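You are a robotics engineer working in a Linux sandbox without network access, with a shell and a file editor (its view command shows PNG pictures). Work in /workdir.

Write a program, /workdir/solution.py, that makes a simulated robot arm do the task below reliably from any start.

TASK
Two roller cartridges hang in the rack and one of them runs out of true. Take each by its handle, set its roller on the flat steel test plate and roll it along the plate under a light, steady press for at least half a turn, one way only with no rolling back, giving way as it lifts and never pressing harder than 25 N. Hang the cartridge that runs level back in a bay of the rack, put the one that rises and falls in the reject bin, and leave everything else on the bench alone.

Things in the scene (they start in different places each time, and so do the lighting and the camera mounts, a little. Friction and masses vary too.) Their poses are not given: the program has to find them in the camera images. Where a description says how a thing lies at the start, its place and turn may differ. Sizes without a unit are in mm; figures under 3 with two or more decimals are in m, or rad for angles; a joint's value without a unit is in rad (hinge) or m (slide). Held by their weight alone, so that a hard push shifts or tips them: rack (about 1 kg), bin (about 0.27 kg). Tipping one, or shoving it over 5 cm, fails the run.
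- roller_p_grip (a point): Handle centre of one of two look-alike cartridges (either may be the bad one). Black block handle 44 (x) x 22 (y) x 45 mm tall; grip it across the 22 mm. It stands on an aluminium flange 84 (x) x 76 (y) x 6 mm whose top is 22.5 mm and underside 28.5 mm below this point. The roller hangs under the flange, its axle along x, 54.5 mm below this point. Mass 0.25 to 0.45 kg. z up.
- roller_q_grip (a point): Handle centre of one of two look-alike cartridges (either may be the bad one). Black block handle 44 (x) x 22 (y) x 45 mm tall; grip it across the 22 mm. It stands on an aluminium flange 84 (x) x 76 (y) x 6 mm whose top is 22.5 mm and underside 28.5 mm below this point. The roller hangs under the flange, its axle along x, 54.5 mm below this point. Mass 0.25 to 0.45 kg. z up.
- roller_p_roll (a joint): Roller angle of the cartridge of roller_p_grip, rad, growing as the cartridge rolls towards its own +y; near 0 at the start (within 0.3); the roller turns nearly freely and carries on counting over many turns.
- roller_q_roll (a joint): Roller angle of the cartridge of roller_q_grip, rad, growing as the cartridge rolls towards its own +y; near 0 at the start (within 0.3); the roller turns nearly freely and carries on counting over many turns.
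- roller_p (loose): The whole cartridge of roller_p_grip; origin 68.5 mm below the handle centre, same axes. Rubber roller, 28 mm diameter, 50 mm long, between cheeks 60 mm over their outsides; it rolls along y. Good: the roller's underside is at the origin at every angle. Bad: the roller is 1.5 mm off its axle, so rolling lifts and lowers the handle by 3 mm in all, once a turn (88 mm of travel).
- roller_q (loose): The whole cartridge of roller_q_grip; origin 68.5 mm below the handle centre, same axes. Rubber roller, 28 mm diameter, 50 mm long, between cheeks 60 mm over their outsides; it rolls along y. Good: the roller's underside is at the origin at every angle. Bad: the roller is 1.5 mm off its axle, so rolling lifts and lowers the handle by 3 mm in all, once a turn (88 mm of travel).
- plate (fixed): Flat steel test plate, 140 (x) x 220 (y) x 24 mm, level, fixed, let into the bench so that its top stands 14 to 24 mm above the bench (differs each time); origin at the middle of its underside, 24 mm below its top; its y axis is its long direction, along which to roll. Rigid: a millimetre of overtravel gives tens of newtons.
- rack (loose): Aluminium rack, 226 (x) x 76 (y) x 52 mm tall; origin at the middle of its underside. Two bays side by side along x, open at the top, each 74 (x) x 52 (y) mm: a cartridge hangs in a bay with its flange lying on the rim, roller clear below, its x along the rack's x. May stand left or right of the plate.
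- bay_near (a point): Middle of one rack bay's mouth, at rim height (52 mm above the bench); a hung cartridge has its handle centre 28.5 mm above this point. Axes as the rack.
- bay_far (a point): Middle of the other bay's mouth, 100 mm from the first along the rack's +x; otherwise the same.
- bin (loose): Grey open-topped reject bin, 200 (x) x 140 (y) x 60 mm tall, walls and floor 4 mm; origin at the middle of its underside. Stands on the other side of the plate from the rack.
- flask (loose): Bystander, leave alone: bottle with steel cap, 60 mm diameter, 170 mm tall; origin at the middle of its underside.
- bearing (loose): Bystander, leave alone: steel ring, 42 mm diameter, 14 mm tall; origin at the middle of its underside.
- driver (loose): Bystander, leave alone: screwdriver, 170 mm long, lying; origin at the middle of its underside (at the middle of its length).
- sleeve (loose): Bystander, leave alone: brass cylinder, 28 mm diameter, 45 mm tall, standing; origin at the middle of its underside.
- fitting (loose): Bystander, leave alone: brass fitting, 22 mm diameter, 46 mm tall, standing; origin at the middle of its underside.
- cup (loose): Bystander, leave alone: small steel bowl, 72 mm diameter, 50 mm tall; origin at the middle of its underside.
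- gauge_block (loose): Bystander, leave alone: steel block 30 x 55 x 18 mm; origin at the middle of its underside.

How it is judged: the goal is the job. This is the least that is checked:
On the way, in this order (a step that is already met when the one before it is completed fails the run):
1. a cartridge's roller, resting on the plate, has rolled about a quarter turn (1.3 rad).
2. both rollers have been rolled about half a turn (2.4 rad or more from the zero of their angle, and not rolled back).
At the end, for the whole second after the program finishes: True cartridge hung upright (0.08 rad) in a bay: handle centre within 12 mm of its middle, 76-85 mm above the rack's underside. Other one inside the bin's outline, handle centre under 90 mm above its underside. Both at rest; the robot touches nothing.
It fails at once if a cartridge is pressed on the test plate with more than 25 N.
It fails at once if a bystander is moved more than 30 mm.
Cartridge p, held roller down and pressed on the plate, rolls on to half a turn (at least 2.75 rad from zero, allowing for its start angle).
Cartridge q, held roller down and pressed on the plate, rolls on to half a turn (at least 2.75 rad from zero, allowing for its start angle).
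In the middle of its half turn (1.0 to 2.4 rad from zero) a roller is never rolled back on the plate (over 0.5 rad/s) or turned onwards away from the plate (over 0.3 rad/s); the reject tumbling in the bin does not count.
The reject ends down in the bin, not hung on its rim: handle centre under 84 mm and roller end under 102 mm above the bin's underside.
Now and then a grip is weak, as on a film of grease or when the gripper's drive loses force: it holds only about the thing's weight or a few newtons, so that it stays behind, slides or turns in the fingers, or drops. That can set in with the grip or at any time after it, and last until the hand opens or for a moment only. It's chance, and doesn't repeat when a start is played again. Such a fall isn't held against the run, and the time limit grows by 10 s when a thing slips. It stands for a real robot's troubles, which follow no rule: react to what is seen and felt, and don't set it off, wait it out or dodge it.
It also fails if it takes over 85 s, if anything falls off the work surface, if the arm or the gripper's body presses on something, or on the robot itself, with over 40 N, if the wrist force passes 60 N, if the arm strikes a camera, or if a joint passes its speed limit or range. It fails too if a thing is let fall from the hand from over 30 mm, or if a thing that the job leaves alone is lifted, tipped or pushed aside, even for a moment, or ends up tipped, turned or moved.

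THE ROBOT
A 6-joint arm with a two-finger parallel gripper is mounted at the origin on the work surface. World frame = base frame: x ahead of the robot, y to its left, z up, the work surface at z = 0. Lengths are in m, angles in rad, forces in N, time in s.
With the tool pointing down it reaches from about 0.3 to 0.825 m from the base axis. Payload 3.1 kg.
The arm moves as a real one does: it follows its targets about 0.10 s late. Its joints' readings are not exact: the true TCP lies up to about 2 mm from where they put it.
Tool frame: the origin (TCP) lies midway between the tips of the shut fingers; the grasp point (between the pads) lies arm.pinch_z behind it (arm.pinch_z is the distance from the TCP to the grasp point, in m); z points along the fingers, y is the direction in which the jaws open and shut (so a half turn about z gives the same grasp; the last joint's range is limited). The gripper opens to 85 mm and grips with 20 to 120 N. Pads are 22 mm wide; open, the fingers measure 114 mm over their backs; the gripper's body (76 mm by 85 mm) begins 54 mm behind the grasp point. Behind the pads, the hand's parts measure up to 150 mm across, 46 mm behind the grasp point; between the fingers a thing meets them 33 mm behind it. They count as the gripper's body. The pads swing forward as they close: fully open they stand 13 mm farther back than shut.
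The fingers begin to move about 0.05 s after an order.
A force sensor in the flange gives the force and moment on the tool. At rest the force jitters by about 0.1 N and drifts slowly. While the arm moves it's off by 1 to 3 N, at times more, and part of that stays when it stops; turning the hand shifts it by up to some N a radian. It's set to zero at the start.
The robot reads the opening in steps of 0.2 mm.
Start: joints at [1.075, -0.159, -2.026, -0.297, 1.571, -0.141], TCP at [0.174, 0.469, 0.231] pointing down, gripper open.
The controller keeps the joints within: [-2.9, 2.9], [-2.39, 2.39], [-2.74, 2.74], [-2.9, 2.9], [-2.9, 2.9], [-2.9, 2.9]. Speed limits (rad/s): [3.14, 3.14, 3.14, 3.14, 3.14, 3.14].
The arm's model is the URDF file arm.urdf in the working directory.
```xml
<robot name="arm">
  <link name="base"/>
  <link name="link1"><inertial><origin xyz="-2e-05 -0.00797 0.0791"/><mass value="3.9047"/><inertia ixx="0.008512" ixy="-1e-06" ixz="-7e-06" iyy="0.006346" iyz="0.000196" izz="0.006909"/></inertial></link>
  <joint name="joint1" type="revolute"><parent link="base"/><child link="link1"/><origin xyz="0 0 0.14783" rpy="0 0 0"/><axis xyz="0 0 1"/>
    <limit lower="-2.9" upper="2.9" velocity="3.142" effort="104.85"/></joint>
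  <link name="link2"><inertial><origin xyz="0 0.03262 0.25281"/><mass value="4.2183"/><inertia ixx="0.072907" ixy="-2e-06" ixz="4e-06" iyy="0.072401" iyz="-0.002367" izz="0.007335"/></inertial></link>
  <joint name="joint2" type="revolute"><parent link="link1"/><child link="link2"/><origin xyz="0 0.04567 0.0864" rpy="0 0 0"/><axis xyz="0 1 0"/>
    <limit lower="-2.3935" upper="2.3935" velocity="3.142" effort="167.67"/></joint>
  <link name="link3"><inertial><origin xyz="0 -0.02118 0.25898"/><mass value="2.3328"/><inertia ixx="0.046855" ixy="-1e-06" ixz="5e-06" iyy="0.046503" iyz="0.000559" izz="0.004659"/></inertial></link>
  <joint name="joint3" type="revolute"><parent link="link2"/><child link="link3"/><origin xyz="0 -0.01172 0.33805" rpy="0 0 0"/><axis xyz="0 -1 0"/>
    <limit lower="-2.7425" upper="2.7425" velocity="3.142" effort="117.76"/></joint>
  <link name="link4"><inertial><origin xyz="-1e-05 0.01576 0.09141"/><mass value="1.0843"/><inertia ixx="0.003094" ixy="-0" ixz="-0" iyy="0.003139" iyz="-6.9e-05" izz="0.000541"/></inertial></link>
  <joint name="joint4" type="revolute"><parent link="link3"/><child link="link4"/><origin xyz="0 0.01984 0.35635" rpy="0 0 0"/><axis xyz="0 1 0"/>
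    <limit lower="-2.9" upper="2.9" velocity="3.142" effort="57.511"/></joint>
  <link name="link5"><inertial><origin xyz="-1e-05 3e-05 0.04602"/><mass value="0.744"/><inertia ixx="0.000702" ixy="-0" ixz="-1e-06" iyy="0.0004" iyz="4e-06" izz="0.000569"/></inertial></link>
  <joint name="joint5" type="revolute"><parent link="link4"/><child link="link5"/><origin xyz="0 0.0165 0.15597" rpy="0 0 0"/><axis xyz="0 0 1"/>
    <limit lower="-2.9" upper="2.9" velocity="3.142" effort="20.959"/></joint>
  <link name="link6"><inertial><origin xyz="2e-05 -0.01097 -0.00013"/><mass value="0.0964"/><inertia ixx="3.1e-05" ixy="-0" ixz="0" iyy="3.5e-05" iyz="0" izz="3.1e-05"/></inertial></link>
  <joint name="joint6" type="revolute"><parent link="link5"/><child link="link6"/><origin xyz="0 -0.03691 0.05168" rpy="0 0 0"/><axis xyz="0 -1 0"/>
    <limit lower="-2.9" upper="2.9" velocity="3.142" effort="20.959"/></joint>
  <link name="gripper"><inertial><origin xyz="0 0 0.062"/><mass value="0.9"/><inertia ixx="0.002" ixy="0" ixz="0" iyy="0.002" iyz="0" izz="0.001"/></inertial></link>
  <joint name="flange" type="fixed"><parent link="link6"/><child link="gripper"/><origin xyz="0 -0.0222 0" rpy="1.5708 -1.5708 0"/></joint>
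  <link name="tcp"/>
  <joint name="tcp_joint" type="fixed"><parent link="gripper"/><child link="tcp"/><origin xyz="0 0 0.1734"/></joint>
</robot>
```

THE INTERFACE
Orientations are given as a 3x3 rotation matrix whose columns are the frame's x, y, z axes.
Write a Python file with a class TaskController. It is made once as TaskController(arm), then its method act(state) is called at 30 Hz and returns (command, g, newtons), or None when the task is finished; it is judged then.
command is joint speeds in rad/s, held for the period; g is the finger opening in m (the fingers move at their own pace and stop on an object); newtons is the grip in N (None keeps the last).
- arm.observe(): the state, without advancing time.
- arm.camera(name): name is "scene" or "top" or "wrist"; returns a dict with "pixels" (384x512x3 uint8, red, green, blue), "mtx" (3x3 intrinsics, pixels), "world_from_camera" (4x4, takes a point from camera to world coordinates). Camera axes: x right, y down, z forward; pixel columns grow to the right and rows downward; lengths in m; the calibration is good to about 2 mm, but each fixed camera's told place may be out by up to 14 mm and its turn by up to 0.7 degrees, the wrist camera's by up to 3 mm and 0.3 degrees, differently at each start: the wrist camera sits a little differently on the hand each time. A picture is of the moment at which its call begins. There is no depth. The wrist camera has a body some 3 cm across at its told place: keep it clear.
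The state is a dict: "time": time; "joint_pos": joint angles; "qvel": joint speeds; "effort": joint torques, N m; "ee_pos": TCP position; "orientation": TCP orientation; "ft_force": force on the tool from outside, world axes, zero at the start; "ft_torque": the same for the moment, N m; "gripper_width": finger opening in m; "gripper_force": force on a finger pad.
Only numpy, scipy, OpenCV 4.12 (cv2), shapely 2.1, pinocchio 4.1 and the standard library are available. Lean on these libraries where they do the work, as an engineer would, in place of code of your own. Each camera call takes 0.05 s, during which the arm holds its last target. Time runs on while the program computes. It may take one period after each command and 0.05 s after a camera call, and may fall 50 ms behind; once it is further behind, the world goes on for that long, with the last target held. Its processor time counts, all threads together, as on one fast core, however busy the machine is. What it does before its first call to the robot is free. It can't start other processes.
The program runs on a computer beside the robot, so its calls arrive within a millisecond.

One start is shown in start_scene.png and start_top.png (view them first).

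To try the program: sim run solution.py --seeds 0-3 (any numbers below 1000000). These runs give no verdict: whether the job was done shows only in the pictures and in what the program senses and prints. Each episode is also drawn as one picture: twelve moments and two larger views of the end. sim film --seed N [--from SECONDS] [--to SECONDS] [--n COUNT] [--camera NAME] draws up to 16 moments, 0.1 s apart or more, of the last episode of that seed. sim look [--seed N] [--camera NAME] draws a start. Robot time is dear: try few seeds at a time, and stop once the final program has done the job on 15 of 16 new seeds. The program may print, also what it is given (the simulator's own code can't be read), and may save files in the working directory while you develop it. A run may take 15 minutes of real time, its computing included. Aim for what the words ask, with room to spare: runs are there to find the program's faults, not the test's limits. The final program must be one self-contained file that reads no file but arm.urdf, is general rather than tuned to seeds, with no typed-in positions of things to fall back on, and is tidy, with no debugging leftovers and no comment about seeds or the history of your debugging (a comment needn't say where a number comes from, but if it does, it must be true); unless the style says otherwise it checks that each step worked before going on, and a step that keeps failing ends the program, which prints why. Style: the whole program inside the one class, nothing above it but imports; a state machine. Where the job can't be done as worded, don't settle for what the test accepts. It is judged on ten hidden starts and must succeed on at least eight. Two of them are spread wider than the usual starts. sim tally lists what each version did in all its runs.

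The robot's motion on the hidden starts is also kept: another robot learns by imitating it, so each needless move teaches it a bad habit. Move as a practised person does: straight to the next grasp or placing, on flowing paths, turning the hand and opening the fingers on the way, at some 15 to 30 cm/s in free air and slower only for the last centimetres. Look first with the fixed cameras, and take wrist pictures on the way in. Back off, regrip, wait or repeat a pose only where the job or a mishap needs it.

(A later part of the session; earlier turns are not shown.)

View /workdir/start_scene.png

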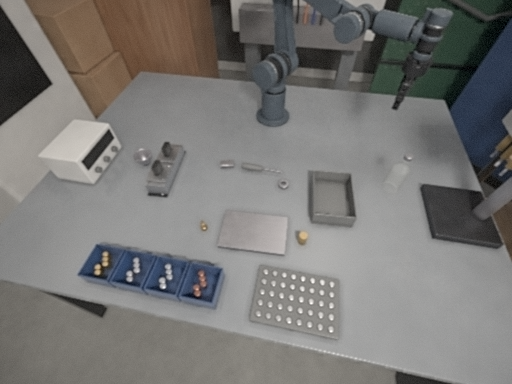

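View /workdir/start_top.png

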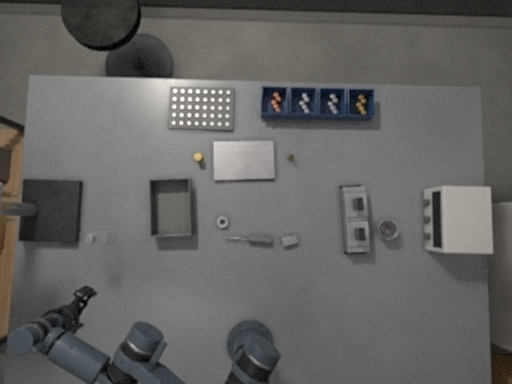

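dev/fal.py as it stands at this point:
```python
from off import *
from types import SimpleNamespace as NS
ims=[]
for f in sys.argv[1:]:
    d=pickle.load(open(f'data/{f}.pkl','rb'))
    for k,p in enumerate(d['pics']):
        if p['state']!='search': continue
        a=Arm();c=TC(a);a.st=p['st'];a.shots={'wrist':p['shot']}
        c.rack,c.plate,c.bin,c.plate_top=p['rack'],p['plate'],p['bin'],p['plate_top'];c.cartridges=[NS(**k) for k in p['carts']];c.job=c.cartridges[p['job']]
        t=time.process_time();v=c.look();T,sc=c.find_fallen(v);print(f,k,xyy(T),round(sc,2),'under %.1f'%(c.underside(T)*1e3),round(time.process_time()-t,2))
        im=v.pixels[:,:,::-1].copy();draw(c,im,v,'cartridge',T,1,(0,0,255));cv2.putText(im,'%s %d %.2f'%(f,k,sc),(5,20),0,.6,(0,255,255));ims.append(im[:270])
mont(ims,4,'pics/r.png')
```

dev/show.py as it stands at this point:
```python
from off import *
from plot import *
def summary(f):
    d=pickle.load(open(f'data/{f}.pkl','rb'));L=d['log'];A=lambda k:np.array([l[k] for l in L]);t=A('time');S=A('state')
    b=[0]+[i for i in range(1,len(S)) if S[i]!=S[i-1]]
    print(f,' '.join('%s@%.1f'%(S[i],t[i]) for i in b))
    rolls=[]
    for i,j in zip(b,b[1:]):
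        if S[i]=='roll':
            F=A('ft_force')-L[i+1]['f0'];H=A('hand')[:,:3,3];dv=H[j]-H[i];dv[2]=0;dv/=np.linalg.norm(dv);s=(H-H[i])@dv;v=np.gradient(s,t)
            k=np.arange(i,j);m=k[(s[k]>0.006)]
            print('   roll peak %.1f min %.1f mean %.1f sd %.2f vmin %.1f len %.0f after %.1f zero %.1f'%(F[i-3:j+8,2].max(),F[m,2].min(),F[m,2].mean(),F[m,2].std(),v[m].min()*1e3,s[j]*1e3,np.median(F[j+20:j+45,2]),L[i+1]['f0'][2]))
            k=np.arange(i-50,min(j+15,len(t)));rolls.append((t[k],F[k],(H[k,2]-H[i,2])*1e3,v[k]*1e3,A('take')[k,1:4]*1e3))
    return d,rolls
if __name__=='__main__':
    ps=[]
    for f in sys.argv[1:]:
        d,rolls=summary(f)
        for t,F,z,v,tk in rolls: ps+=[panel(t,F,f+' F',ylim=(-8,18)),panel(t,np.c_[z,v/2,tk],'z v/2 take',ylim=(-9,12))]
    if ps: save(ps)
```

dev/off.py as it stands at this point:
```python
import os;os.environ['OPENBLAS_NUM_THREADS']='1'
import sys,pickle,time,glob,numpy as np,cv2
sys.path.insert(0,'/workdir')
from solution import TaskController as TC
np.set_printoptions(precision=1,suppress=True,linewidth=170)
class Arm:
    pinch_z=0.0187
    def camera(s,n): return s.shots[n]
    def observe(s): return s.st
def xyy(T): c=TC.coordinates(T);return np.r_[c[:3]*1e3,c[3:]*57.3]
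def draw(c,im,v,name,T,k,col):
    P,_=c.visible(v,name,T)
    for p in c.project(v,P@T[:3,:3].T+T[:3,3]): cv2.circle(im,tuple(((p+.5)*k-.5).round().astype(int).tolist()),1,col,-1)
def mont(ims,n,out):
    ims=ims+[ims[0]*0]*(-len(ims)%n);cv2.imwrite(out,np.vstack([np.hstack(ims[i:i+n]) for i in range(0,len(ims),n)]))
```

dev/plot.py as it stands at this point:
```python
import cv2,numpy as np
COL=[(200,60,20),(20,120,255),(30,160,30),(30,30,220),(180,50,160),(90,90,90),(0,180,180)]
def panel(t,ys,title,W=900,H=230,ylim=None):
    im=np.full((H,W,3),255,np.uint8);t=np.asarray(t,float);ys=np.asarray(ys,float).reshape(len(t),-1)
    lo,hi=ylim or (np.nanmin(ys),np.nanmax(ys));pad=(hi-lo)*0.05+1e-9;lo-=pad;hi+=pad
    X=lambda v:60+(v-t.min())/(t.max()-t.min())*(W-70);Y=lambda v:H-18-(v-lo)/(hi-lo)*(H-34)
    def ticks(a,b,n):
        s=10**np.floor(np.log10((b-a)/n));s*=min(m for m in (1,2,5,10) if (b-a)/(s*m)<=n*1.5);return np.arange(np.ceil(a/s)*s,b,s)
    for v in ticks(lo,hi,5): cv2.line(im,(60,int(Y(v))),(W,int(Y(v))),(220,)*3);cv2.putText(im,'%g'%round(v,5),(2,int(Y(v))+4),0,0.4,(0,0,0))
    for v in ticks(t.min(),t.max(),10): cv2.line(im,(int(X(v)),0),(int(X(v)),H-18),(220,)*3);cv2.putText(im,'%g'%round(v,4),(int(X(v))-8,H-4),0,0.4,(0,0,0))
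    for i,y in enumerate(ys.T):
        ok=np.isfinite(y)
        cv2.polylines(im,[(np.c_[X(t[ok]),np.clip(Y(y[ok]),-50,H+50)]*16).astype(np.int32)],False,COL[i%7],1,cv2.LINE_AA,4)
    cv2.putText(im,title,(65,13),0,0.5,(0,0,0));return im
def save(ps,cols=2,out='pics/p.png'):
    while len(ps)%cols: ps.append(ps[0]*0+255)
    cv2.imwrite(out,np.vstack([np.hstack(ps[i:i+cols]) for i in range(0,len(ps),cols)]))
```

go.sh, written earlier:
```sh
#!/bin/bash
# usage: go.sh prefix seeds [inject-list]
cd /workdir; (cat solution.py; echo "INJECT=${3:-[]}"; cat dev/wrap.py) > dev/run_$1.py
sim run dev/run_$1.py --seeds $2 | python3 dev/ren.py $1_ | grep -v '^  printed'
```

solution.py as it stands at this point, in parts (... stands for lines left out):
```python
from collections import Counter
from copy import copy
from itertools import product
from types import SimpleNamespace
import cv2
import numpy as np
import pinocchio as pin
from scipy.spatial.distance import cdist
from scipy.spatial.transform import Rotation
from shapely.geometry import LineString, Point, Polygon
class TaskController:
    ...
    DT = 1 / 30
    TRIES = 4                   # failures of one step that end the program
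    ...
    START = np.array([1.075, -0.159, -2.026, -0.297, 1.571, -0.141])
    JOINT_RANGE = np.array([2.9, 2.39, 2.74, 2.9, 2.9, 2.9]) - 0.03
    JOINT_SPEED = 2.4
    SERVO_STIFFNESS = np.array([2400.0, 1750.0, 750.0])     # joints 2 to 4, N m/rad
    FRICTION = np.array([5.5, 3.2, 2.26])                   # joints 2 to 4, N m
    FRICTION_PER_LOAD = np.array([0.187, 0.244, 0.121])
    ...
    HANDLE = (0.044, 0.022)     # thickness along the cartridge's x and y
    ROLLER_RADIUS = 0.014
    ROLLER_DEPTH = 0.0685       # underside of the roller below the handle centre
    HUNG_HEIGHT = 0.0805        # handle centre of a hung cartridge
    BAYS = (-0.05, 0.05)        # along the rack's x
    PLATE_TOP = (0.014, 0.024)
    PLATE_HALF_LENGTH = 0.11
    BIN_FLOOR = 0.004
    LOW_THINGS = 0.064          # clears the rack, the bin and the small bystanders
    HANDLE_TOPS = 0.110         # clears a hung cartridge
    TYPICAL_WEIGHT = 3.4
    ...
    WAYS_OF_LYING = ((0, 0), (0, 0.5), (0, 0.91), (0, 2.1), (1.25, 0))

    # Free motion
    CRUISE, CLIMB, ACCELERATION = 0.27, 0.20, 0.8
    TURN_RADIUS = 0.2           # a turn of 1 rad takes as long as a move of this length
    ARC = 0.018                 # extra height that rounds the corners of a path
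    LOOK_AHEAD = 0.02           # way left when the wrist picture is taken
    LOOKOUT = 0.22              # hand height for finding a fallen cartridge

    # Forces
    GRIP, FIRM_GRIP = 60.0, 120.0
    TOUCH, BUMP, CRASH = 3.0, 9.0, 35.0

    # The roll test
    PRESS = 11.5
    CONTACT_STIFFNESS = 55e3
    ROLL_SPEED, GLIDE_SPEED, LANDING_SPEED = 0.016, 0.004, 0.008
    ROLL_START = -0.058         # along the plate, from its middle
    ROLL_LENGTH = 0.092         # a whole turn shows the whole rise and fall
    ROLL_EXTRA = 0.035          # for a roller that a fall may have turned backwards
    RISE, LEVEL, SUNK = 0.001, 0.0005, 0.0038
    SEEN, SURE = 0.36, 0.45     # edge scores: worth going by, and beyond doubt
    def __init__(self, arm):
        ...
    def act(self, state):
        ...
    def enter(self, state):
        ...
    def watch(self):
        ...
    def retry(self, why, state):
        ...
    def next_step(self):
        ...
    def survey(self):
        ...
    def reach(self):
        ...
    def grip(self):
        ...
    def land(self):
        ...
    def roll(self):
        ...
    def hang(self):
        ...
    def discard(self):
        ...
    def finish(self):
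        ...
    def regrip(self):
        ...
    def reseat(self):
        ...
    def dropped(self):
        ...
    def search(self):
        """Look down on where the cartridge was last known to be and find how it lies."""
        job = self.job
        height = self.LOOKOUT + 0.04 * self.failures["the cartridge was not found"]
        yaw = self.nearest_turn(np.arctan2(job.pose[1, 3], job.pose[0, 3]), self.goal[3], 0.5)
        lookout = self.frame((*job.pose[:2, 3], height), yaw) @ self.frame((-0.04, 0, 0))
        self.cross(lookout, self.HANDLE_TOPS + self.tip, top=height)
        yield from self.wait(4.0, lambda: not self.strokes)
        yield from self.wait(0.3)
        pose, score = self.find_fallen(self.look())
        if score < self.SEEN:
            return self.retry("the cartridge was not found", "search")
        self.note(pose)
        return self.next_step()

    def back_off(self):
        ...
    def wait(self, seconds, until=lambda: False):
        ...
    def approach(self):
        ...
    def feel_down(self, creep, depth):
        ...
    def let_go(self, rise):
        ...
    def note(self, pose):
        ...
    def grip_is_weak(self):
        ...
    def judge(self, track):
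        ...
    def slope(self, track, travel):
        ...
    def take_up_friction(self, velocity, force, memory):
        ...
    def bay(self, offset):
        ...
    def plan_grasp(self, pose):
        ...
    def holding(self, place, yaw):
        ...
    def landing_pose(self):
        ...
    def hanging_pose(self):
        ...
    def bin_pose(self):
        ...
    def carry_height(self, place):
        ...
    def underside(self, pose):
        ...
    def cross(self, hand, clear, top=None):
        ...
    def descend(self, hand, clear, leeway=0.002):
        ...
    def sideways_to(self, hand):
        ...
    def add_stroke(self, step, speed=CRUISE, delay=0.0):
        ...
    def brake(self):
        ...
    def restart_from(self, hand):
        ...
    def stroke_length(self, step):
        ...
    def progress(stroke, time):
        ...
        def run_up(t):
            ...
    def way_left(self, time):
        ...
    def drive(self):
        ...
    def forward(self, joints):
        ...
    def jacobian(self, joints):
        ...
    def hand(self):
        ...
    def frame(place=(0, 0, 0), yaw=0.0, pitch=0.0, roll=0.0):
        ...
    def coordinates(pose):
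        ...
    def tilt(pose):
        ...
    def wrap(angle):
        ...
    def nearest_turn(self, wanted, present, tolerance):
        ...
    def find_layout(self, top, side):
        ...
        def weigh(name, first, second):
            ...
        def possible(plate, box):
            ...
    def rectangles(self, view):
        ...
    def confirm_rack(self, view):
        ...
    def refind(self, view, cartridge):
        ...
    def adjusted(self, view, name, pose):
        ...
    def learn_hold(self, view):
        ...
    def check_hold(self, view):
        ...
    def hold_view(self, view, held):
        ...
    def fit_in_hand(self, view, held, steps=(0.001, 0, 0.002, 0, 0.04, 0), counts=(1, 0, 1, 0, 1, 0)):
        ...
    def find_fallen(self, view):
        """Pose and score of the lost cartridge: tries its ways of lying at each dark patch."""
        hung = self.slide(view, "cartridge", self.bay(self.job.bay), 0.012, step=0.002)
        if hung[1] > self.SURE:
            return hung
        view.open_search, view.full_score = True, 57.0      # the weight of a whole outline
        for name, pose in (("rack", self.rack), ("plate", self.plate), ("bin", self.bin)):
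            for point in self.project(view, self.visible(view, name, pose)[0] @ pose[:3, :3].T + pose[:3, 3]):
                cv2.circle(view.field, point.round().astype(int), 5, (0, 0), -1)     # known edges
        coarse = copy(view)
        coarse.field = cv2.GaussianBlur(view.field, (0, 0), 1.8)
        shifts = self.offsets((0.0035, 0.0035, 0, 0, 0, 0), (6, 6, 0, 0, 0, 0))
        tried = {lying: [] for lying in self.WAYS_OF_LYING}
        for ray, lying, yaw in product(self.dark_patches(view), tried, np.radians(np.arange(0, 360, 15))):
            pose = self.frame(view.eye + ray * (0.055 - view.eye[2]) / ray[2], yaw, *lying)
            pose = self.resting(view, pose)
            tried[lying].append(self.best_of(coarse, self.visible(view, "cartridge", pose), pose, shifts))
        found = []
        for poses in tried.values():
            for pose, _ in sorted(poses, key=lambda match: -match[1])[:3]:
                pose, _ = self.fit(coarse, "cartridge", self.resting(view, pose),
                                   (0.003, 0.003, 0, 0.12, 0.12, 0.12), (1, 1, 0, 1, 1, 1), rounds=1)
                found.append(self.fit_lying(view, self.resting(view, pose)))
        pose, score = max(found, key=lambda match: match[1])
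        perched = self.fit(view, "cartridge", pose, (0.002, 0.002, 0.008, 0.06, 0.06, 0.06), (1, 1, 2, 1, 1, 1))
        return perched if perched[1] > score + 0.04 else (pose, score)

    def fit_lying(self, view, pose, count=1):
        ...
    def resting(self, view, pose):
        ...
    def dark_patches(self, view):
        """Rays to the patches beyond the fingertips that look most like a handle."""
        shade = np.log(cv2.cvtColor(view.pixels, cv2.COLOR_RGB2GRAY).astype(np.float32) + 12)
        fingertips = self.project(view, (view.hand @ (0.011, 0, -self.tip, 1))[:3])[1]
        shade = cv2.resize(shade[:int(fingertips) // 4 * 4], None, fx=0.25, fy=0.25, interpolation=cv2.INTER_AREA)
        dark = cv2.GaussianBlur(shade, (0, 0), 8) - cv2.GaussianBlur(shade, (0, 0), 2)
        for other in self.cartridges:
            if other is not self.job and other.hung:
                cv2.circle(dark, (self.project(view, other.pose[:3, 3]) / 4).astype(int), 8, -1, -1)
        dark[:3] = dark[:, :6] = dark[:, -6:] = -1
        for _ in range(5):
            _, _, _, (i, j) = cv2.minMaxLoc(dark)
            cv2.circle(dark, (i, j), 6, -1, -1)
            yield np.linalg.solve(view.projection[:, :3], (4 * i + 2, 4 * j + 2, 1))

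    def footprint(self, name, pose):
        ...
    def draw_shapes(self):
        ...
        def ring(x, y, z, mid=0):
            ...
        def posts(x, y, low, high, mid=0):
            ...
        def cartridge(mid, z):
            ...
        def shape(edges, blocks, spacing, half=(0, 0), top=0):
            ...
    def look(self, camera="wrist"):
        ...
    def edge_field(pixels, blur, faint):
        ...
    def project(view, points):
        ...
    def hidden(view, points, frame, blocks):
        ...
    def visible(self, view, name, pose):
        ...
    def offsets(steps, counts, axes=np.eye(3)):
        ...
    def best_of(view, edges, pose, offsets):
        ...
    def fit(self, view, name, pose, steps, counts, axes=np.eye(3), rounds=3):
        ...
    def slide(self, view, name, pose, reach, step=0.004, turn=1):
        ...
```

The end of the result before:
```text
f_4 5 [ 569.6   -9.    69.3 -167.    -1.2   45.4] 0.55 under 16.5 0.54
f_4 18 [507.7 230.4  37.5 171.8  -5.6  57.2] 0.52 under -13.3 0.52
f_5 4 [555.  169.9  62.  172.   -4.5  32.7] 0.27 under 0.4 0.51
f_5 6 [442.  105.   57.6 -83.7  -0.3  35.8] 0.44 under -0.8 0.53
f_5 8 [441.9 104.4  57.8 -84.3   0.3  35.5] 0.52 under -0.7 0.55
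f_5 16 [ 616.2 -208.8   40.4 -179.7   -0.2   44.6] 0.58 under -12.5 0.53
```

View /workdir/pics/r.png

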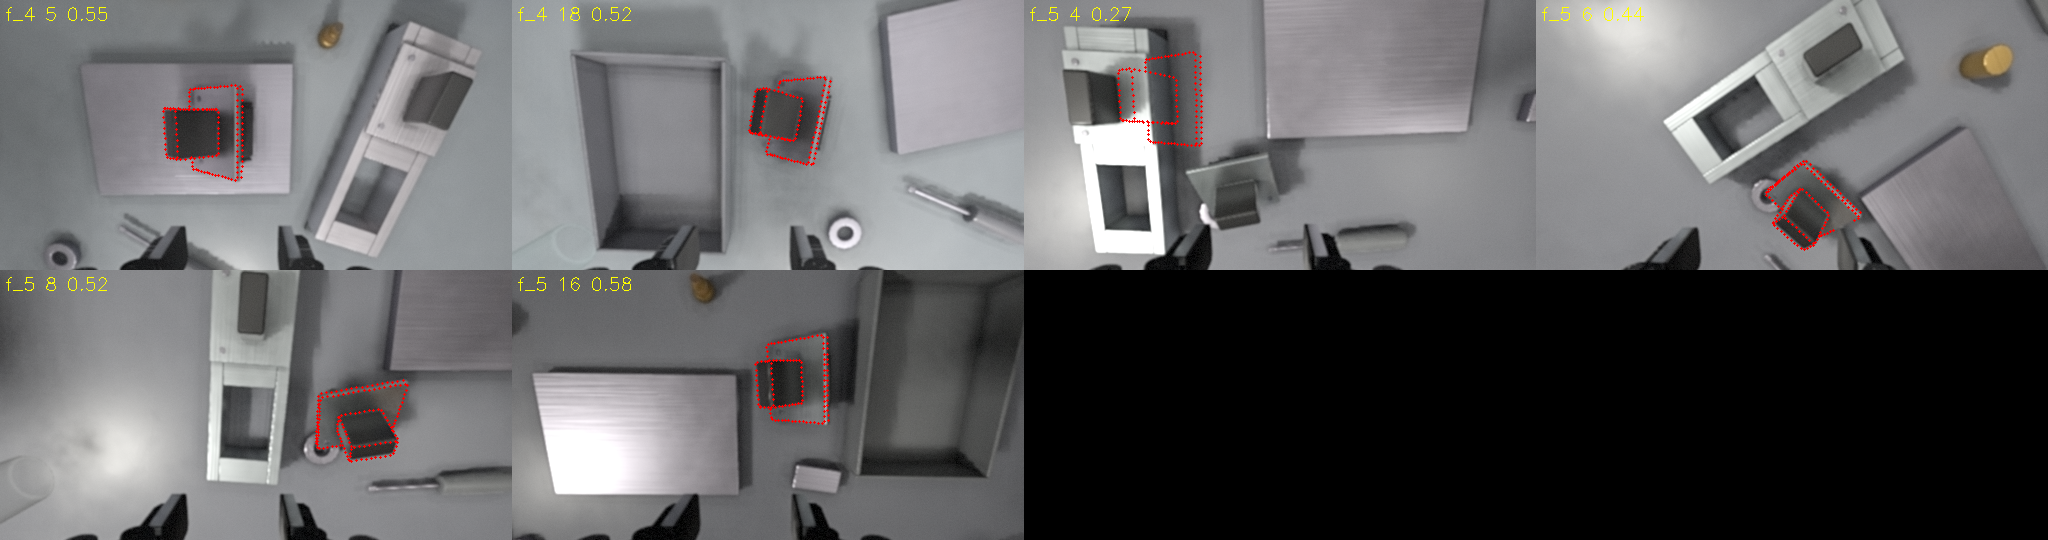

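```bash
cd /workdir; python3 - <<'E'
s=open('solution.py').read()
def rep(a,b):
    global s
    assert s.count(a)==1,(a,s.count(a));s=s.replace(a,b)
rep("""        return perched if perched[1] > score + 0.04 else (pose, score)""","""        higher = perched[0][2, 3] > pose[2, 3] + 0.005
        return perched if higher and perched[1] > score + 0.04 else (pose, score)""")
rep("""        dark = cv2.GaussianBlur(shade, (0, 0), 8) - cv2.GaussianBlur(shade, (0, 0), 2)
""","""        dark = cv2.morphologyEx(shade, cv2.MORPH_BLACKHAT, cv2.getStructuringElement(cv2.MORPH_ELLIPSE, (19, 19)))
        dark = cv2.GaussianBlur(cv2.morphologyEx(dark, cv2.MORPH_OPEN, np.ones((4, 4))), (0, 0), 2)
""")
rep(".astype(int), 8, -1, -1)",".astype(int), 11, -1, -1)")
rep("for _ in range(5):","for _ in range(7):")
rep("LOOKOUT = 0.22 ","LOOKOUT = 0.23 ")
rep("self.frame((-0.04, 0, 0))","self.frame((-0.055, 0, 0))")
open('solution.py','w').write(s)
E
python3 dev/fal.py f_4 f_5; dev/go.sh c 6-13; python3 dev/show.py c_6 c_7 c_8 c_9 c_10 c_11 c_12 c_13
```

```text
f_4 5 [ 569.7   -9.1   70.5 -167.2   -1.1   45.3] 0.55 under 17.8 1.11
f_4 18 [508.2 231.9  51.1 171.6  -5.7  55.4] 0.46 under 0.2 1.06
f_5 4 [441.  103.3  57.2 -84.1   0.9  34.1] 0.52 under -2.3 1.09
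f_5 6 [442.  104.6  57.6 -83.   -1.9  36.3] 0.44 under -1.1 1.15
f_5 8 [441.9 104.4  57.8 -84.3   0.3  35.5] 0.52 under -0.7 1.15
f_5 16 [ 616.1 -208.    52.4 -179.3   -1.4   42.4] 0.53 under -2.5 1.1
seed 6: ran (33.81 s, 0.26 s of it while the program computed)
  peaks (forces smoothed over 0.04 s; joint_speed as a share of its limit): {'wrist_N': 12.27, 'joint_speed': 0.25}
    14.1 s: true, height range 0.1 mm
    28.7 s: reject, height range 3.0 mm
    Done.
seed 7: ran (33.03 s, 0.18 s of it while the program computed)
  peaks (forces smoothed over 0.04 s; joint_speed as a share of its limit): {'wrist_N': 12.25, 'joint_speed': 0.27}
    14.2 s: true, height range 0.1 mm
    28.1 s: reject, height range 3.0 mm
    Done.
seed 8: ran (32.73 s, 0.18 s of it while the program computed)
  peaks (forces smoothed over 0.04 s; joint_speed as a share of its limit): {'wrist_N': 9.33, 'joint_speed': 0.27}
    13.7 s: true, height range 0.1 mm
    26.9 s: reject, height range 3.0 mm
    Done.
seed 9: ran (31.97 s, 0.19 s of it while the program computed)
  peaks (forces smoothed over 0.04 s; joint_speed as a share of its limit): {'wrist_N': 9.8, 'joint_speed': 0.3}
    13.2 s: true, height range 0.1 mm
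    26.7 s: reject, height range 3.0 mm
    Done.
seed 10: ran (34.85 s, 0.17 s of it while the program computed)
  peaks (forces smoothed over 0.04 s; joint_speed as a share of its limit): {'wrist_N': 11.94, 'joint_speed': 0.26}
    15.4 s: true, height range 0.1 mm
    30.1 s: reject, height range 3.0 mm
    Done.
seed 11: ran (37.15 s, 0.27 s of it while the program computed)
  peaks (forces smoothed over 0.04 s; joint_speed as a share of its limit): {'wrist_N': 10.0, 'joint_speed': 0.34}
    15.1 s: true, height range 0.1 mm
    31.9 s: reject, height range 3.1 mm
    Done.
seed 12: ran (34.16 s, 0.17 s of it while the program computed)
  peaks (forces smoothed over 0.04 s; joint_speed as a share of its limit): {'wrist_N': 10.31, 'joint_speed': 0.3}
    15.2 s: true, height range 0.1 mm
    29.3 s: reject, height range 3.1 mm
    Done.
seed 13: ran (32.36 s, 0.17 s of it while the program computed)
  peaks (forces smoothed over 0.04 s; joint_speed as a share of its limit): {'wrist_N': 10.25, 'joint_speed': 0.29}
    14.2 s: true, height range 0.1 mm
    27.3 s: reject, height range 3.0 mm
    Done.
seed 6 drawn, picture: /workdir/pics/film_38_6.png
seed 7 drawn, picture: /workdir/pics/film_38_7.png
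seed 8 drawn, picture: /workdir/pics/film_38_8.png
seed 9 drawn, picture: /workdir/pics/film_38_9.png
seed 10 drawn, picture: /workdir/pics/film_38_10.png
seed 11 drawn, picture: /workdir/pics/film_38_11.png
seed 12 drawn, picture: /workdir/pics/film_38_12.png
seed 13 drawn, picture: /workdir/pics/film_38_13.png
8 run
c_6 survey@0.0 reach@0.4 grip@3.0 land@3.4 roll@7.7 hang@14.1 reach@17.3 grip@18.5 land@18.8 roll@22.4 discard@28.7 finish@31.6 end@32.5
   roll peak 13.8 min 8.9 mean 11.1 sd 0.51 vmin 13.8 len 94 after -0.7 zero -2.5
   roll peak 13.8 min 8.3 mean 11.3 sd 0.83 vmin 12.7 len 93 after -0.4 zero -2.6
c_7 survey@0.0 reach@0.3 grip@4.4 land@4.8 roll@8.0 hang@14.2 reach@17.4 grip@18.6 land@19.0 roll@21.9 discard@28.1 finish@30.9 end@31.7
   roll peak 12.3 min 8.7 mean 10.8 sd 0.70 vmin 12.4 len 93 after -0.6 zero -2.2
   roll peak 13.6 min 8.7 mean 10.9 sd 0.55 vmin 13.3 len 93 after 0.3 zero -3.0
c_8 survey@0.0 reach@0.3 grip@3.3 land@3.7 roll@7.4 hang@13.7 reach@16.2 grip@17.4 land@17.8 roll@20.6 discard@26.9 finish@30.6 end@31.4
   roll peak 12.0 min 8.5 mean 10.8 sd 0.68 vmin 12.6 len 93 after -0.1 zero -2.7
   roll peak 13.1 min 7.8 mean 11.0 sd 0.83 vmin 9.2 len 93 after -0.3 zero -3.8
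c_9 survey@0.0 reach@0.3 grip@3.2 land@3.6 roll@6.9 hang@13.2 reach@15.7 grip@17.1 land@17.4 roll@20.4 discard@26.7 finish@29.8 end@30.7
   roll peak 11.8 min 8.9 mean 10.8 sd 0.73 vmin 11.6 len 93 after 0.6 zero -3.3
   roll peak 12.8 min 6.9 mean 10.8 sd 0.86 vmin 8.3 len 94 after -0.2 zero -3.5
c_10 survey@0.0 reach@0.3 grip@4.9 land@5.2 roll@8.6 hang@15.4 reach@19.0 grip@20.2 land@20.6 roll@23.8 discard@30.1 finish@32.6 end@33.5
   roll peak 12.7 min 7.9 mean 10.9 sd 0.65 vmin 0.2 len 93 after -0.0 zero -3.0
   roll peak 13.4 min 9.4 mean 11.0 sd 0.83 vmin 12.1 len 93 after -0.1 zero -3.7
c_11 survey@0.0 reach@0.4 grip@2.6 land@3.0 roll@7.6 hang@15.1 reach@19.0 grip@20.1 land@20.5 roll@24.5 discard@31.9 finish@34.9 end@35.9
   roll peak 12.3 min 7.0 mean 11.0 sd 0.73 vmin 4.6 len 94 after -0.2 zero -2.4
   roll peak 12.8 min 6.6 mean 10.6 sd 0.96 vmin 3.5 len 93 after -0.5 zero -2.5
c_12 survey@0.0 reach@0.3 grip@4.5 land@4.9 roll@8.4 hang@15.2 reach@18.0 grip@19.2 land@19.6 roll@22.8 discard@29.3 finish@32.0 end@32.9
   roll peak 12.3 min 9.5 mean 11.0 sd 0.56 vmin 6.6 len 93 after 0.1 zero -3.1
   roll peak 13.3 min 9.3 mean 11.2 sd 1.02 vmin 11.3 len 93 after 0.1 zero -3.1
c_13 survey@0.0 reach@0.3 grip@4.7 land@5.1 roll@7.7 hang@14.2 reach@16.9 grip@18.1 land@18.5 roll@20.9 discard@27.3 finish@30.2 end@31.1
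   roll peak 12.1 min 9.5 mean 11.1 sd 0.56 vmin 12.4 len 93 after -0.5 zero -3.3
   roll peak 13.2 min 7.9 mean 10.6 sd 0.91 vmin 5.3 len 93 after -0.5 zero -3.3
```

```bash
cd /workdir; python3 dev/show.py c_9 c_10 c_11 >/dev/null; cat > dev/path.py <<'E'
from off import *
from plot import *
ps=[]
for f in sys.argv[1:]:
    d=pickle.load(open(f'data/{f}.pkl','rb'));L=d['log'];A=lambda k:np.array([l[k] for l in L]);t=A('time');H=A('hand')[:,:3,3]
    v=np.gradient(H,t,axis=0);F=A('ft_force')
    ps+=[panel(t,np.c_[np.linalg.norm(v,axis=1)*100,v[:,2]*100,A('gripper_width')*100],f+' speed vz width',W=1300),panel(H[:,1]*1e3,H[:,2]*1e3,'y-z',W=600),panel(t,F,'F',W=1300),panel(H[:,1]*1e3,H[:,0]*1e3,'y-x',W=600)]
save(ps,out='pics/p0.png')
E
python3 dev/path.py c_10 c_11; sim film --seed 11 --from 1.6 --to 3.8 --n 8 --camera wrist; sim film --seed 11 --from 34.3 --to 37.1 --n 16 --camera wrist
```

View /workdir/pics/p.png

View /workdir/pics/p0.png

View /workdir/pics/film_38_11.png

```text
picture: /workdir/pics/part_0_11.png
picture: /workdir/pics/part_1_11.png
```

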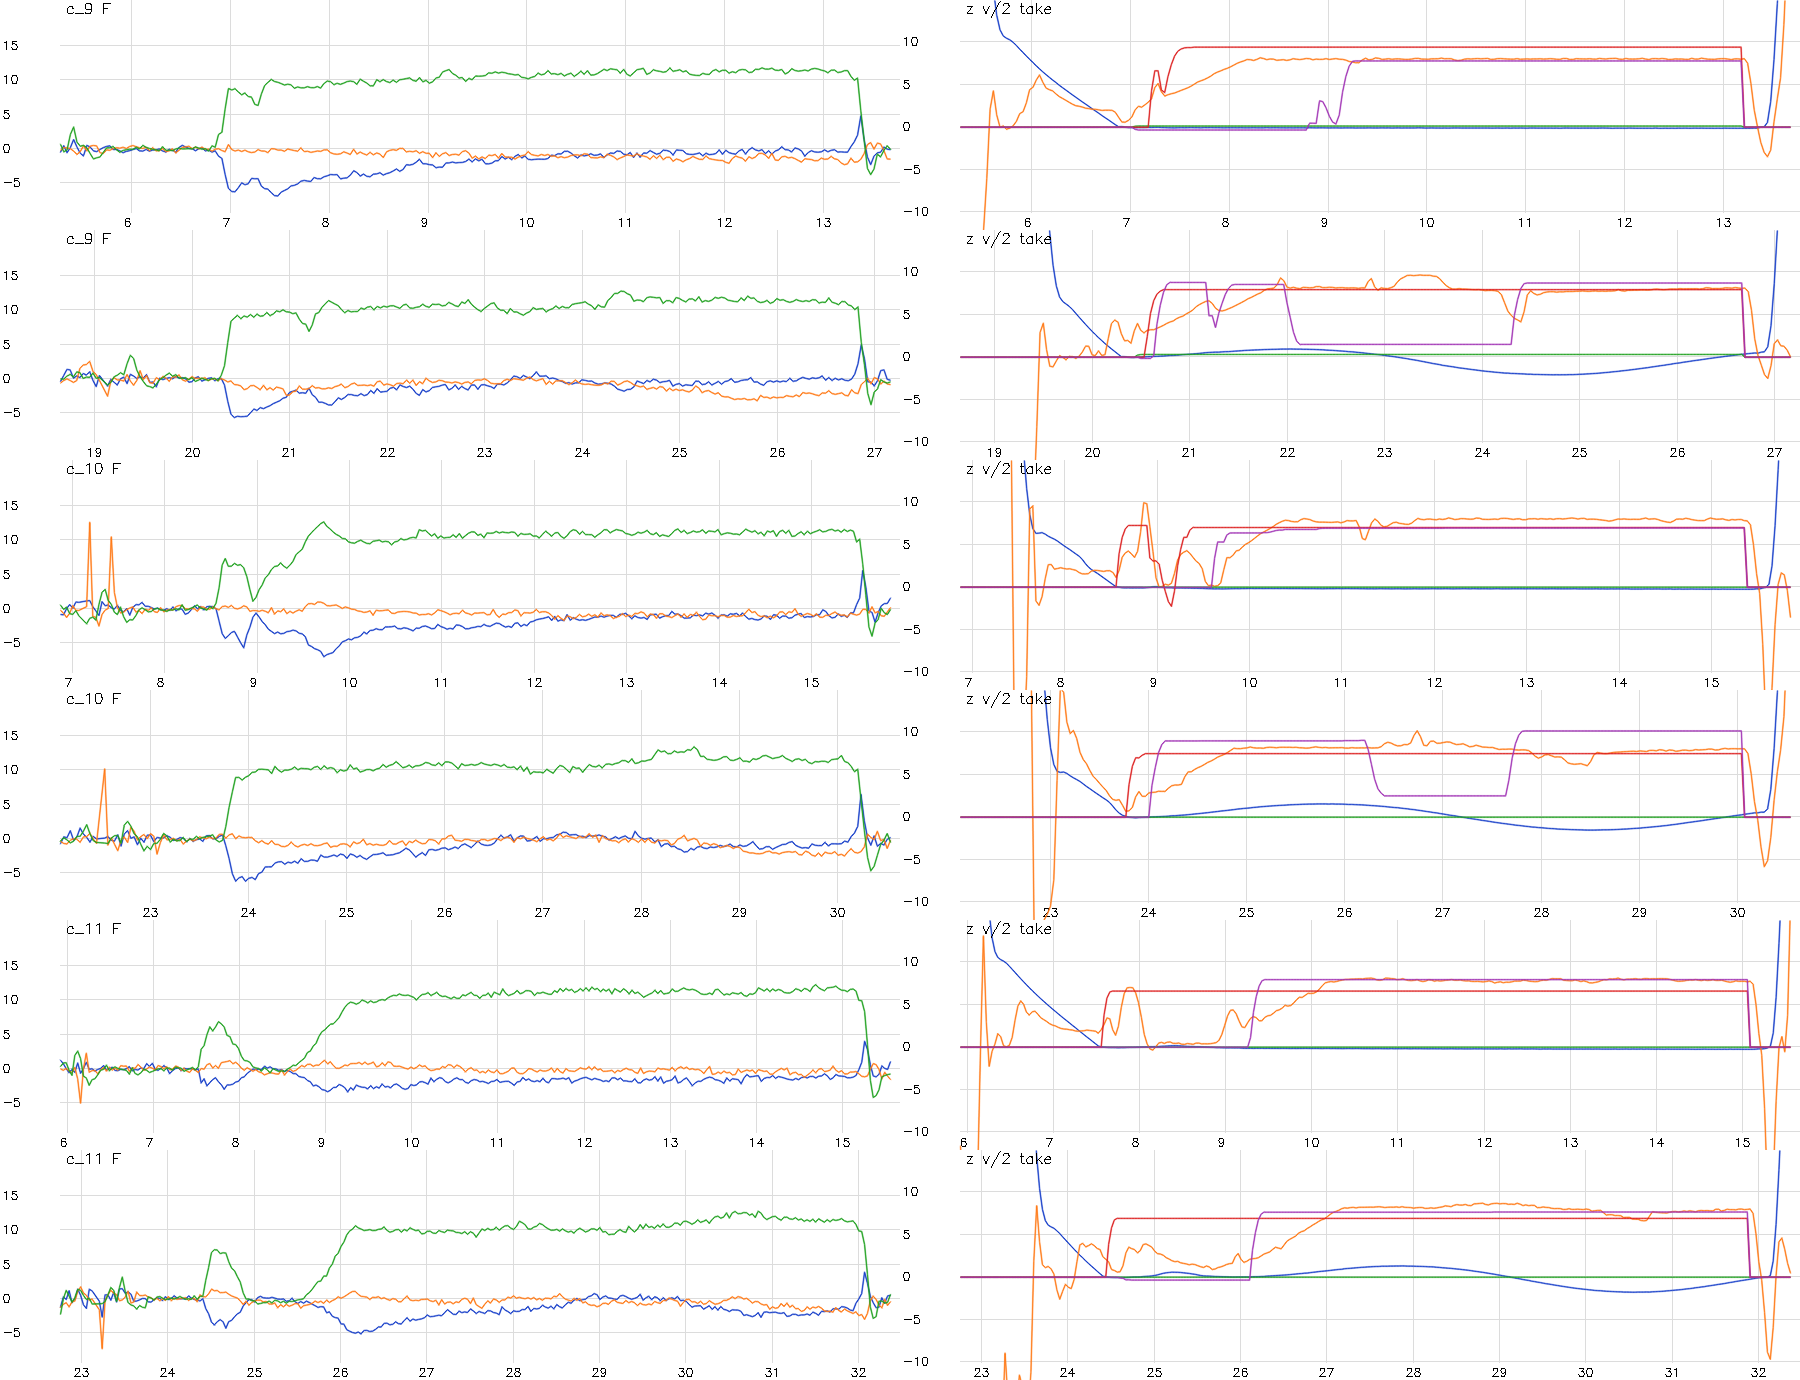

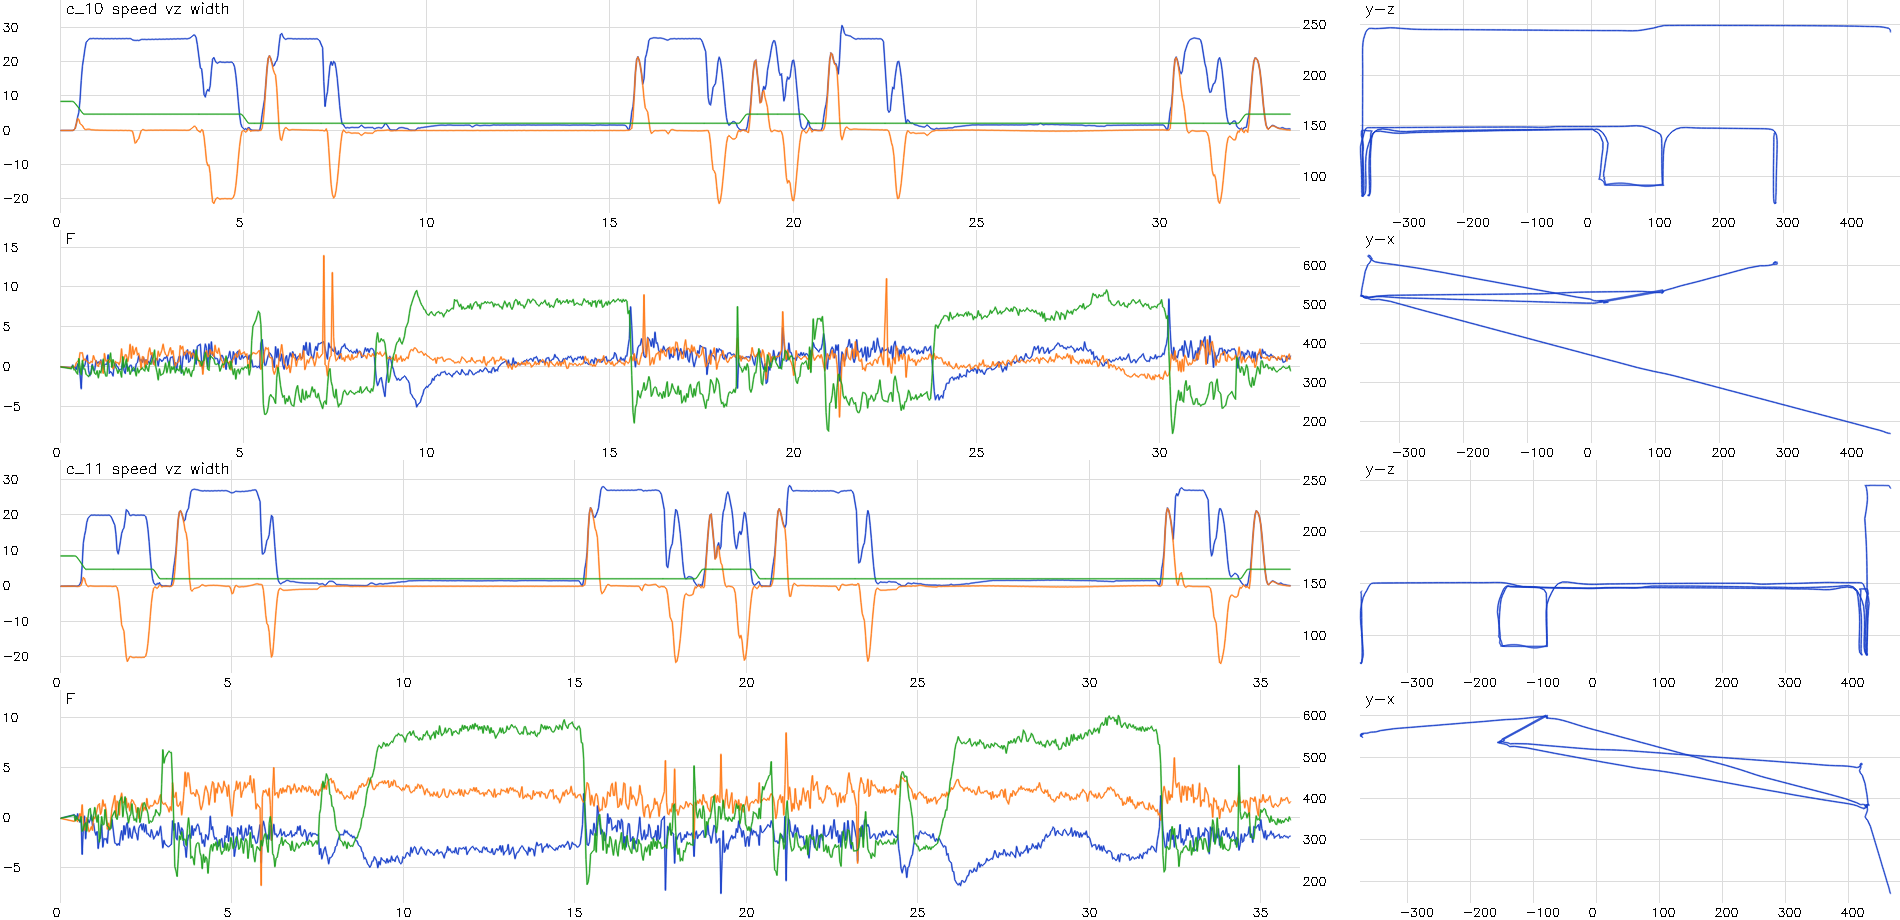

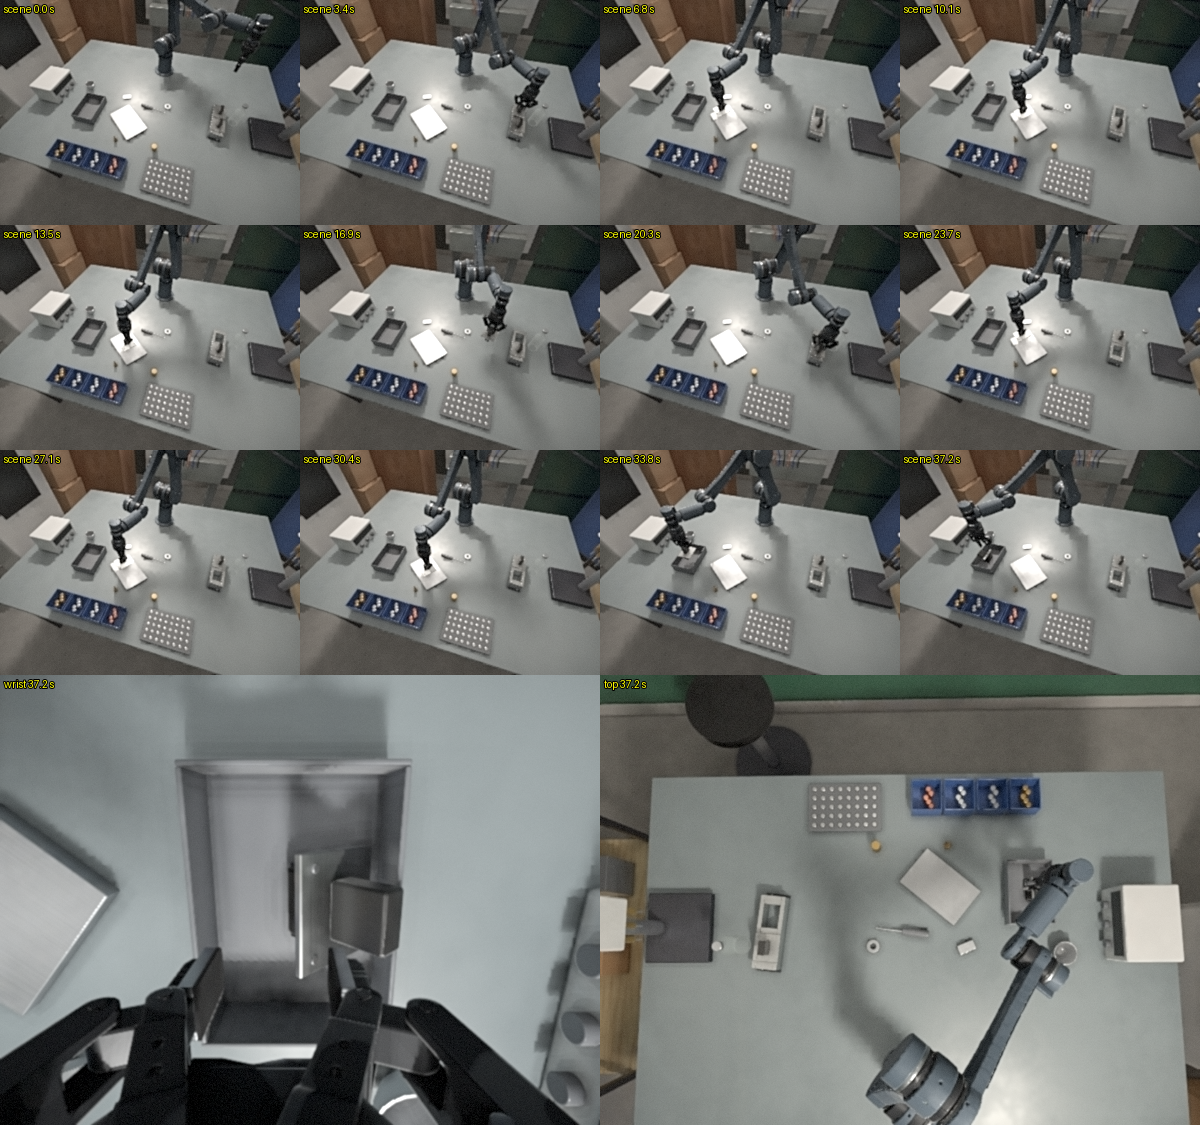

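View /workdir/pics/part_0_11.png

View /workdir/pics/part_1_11.png

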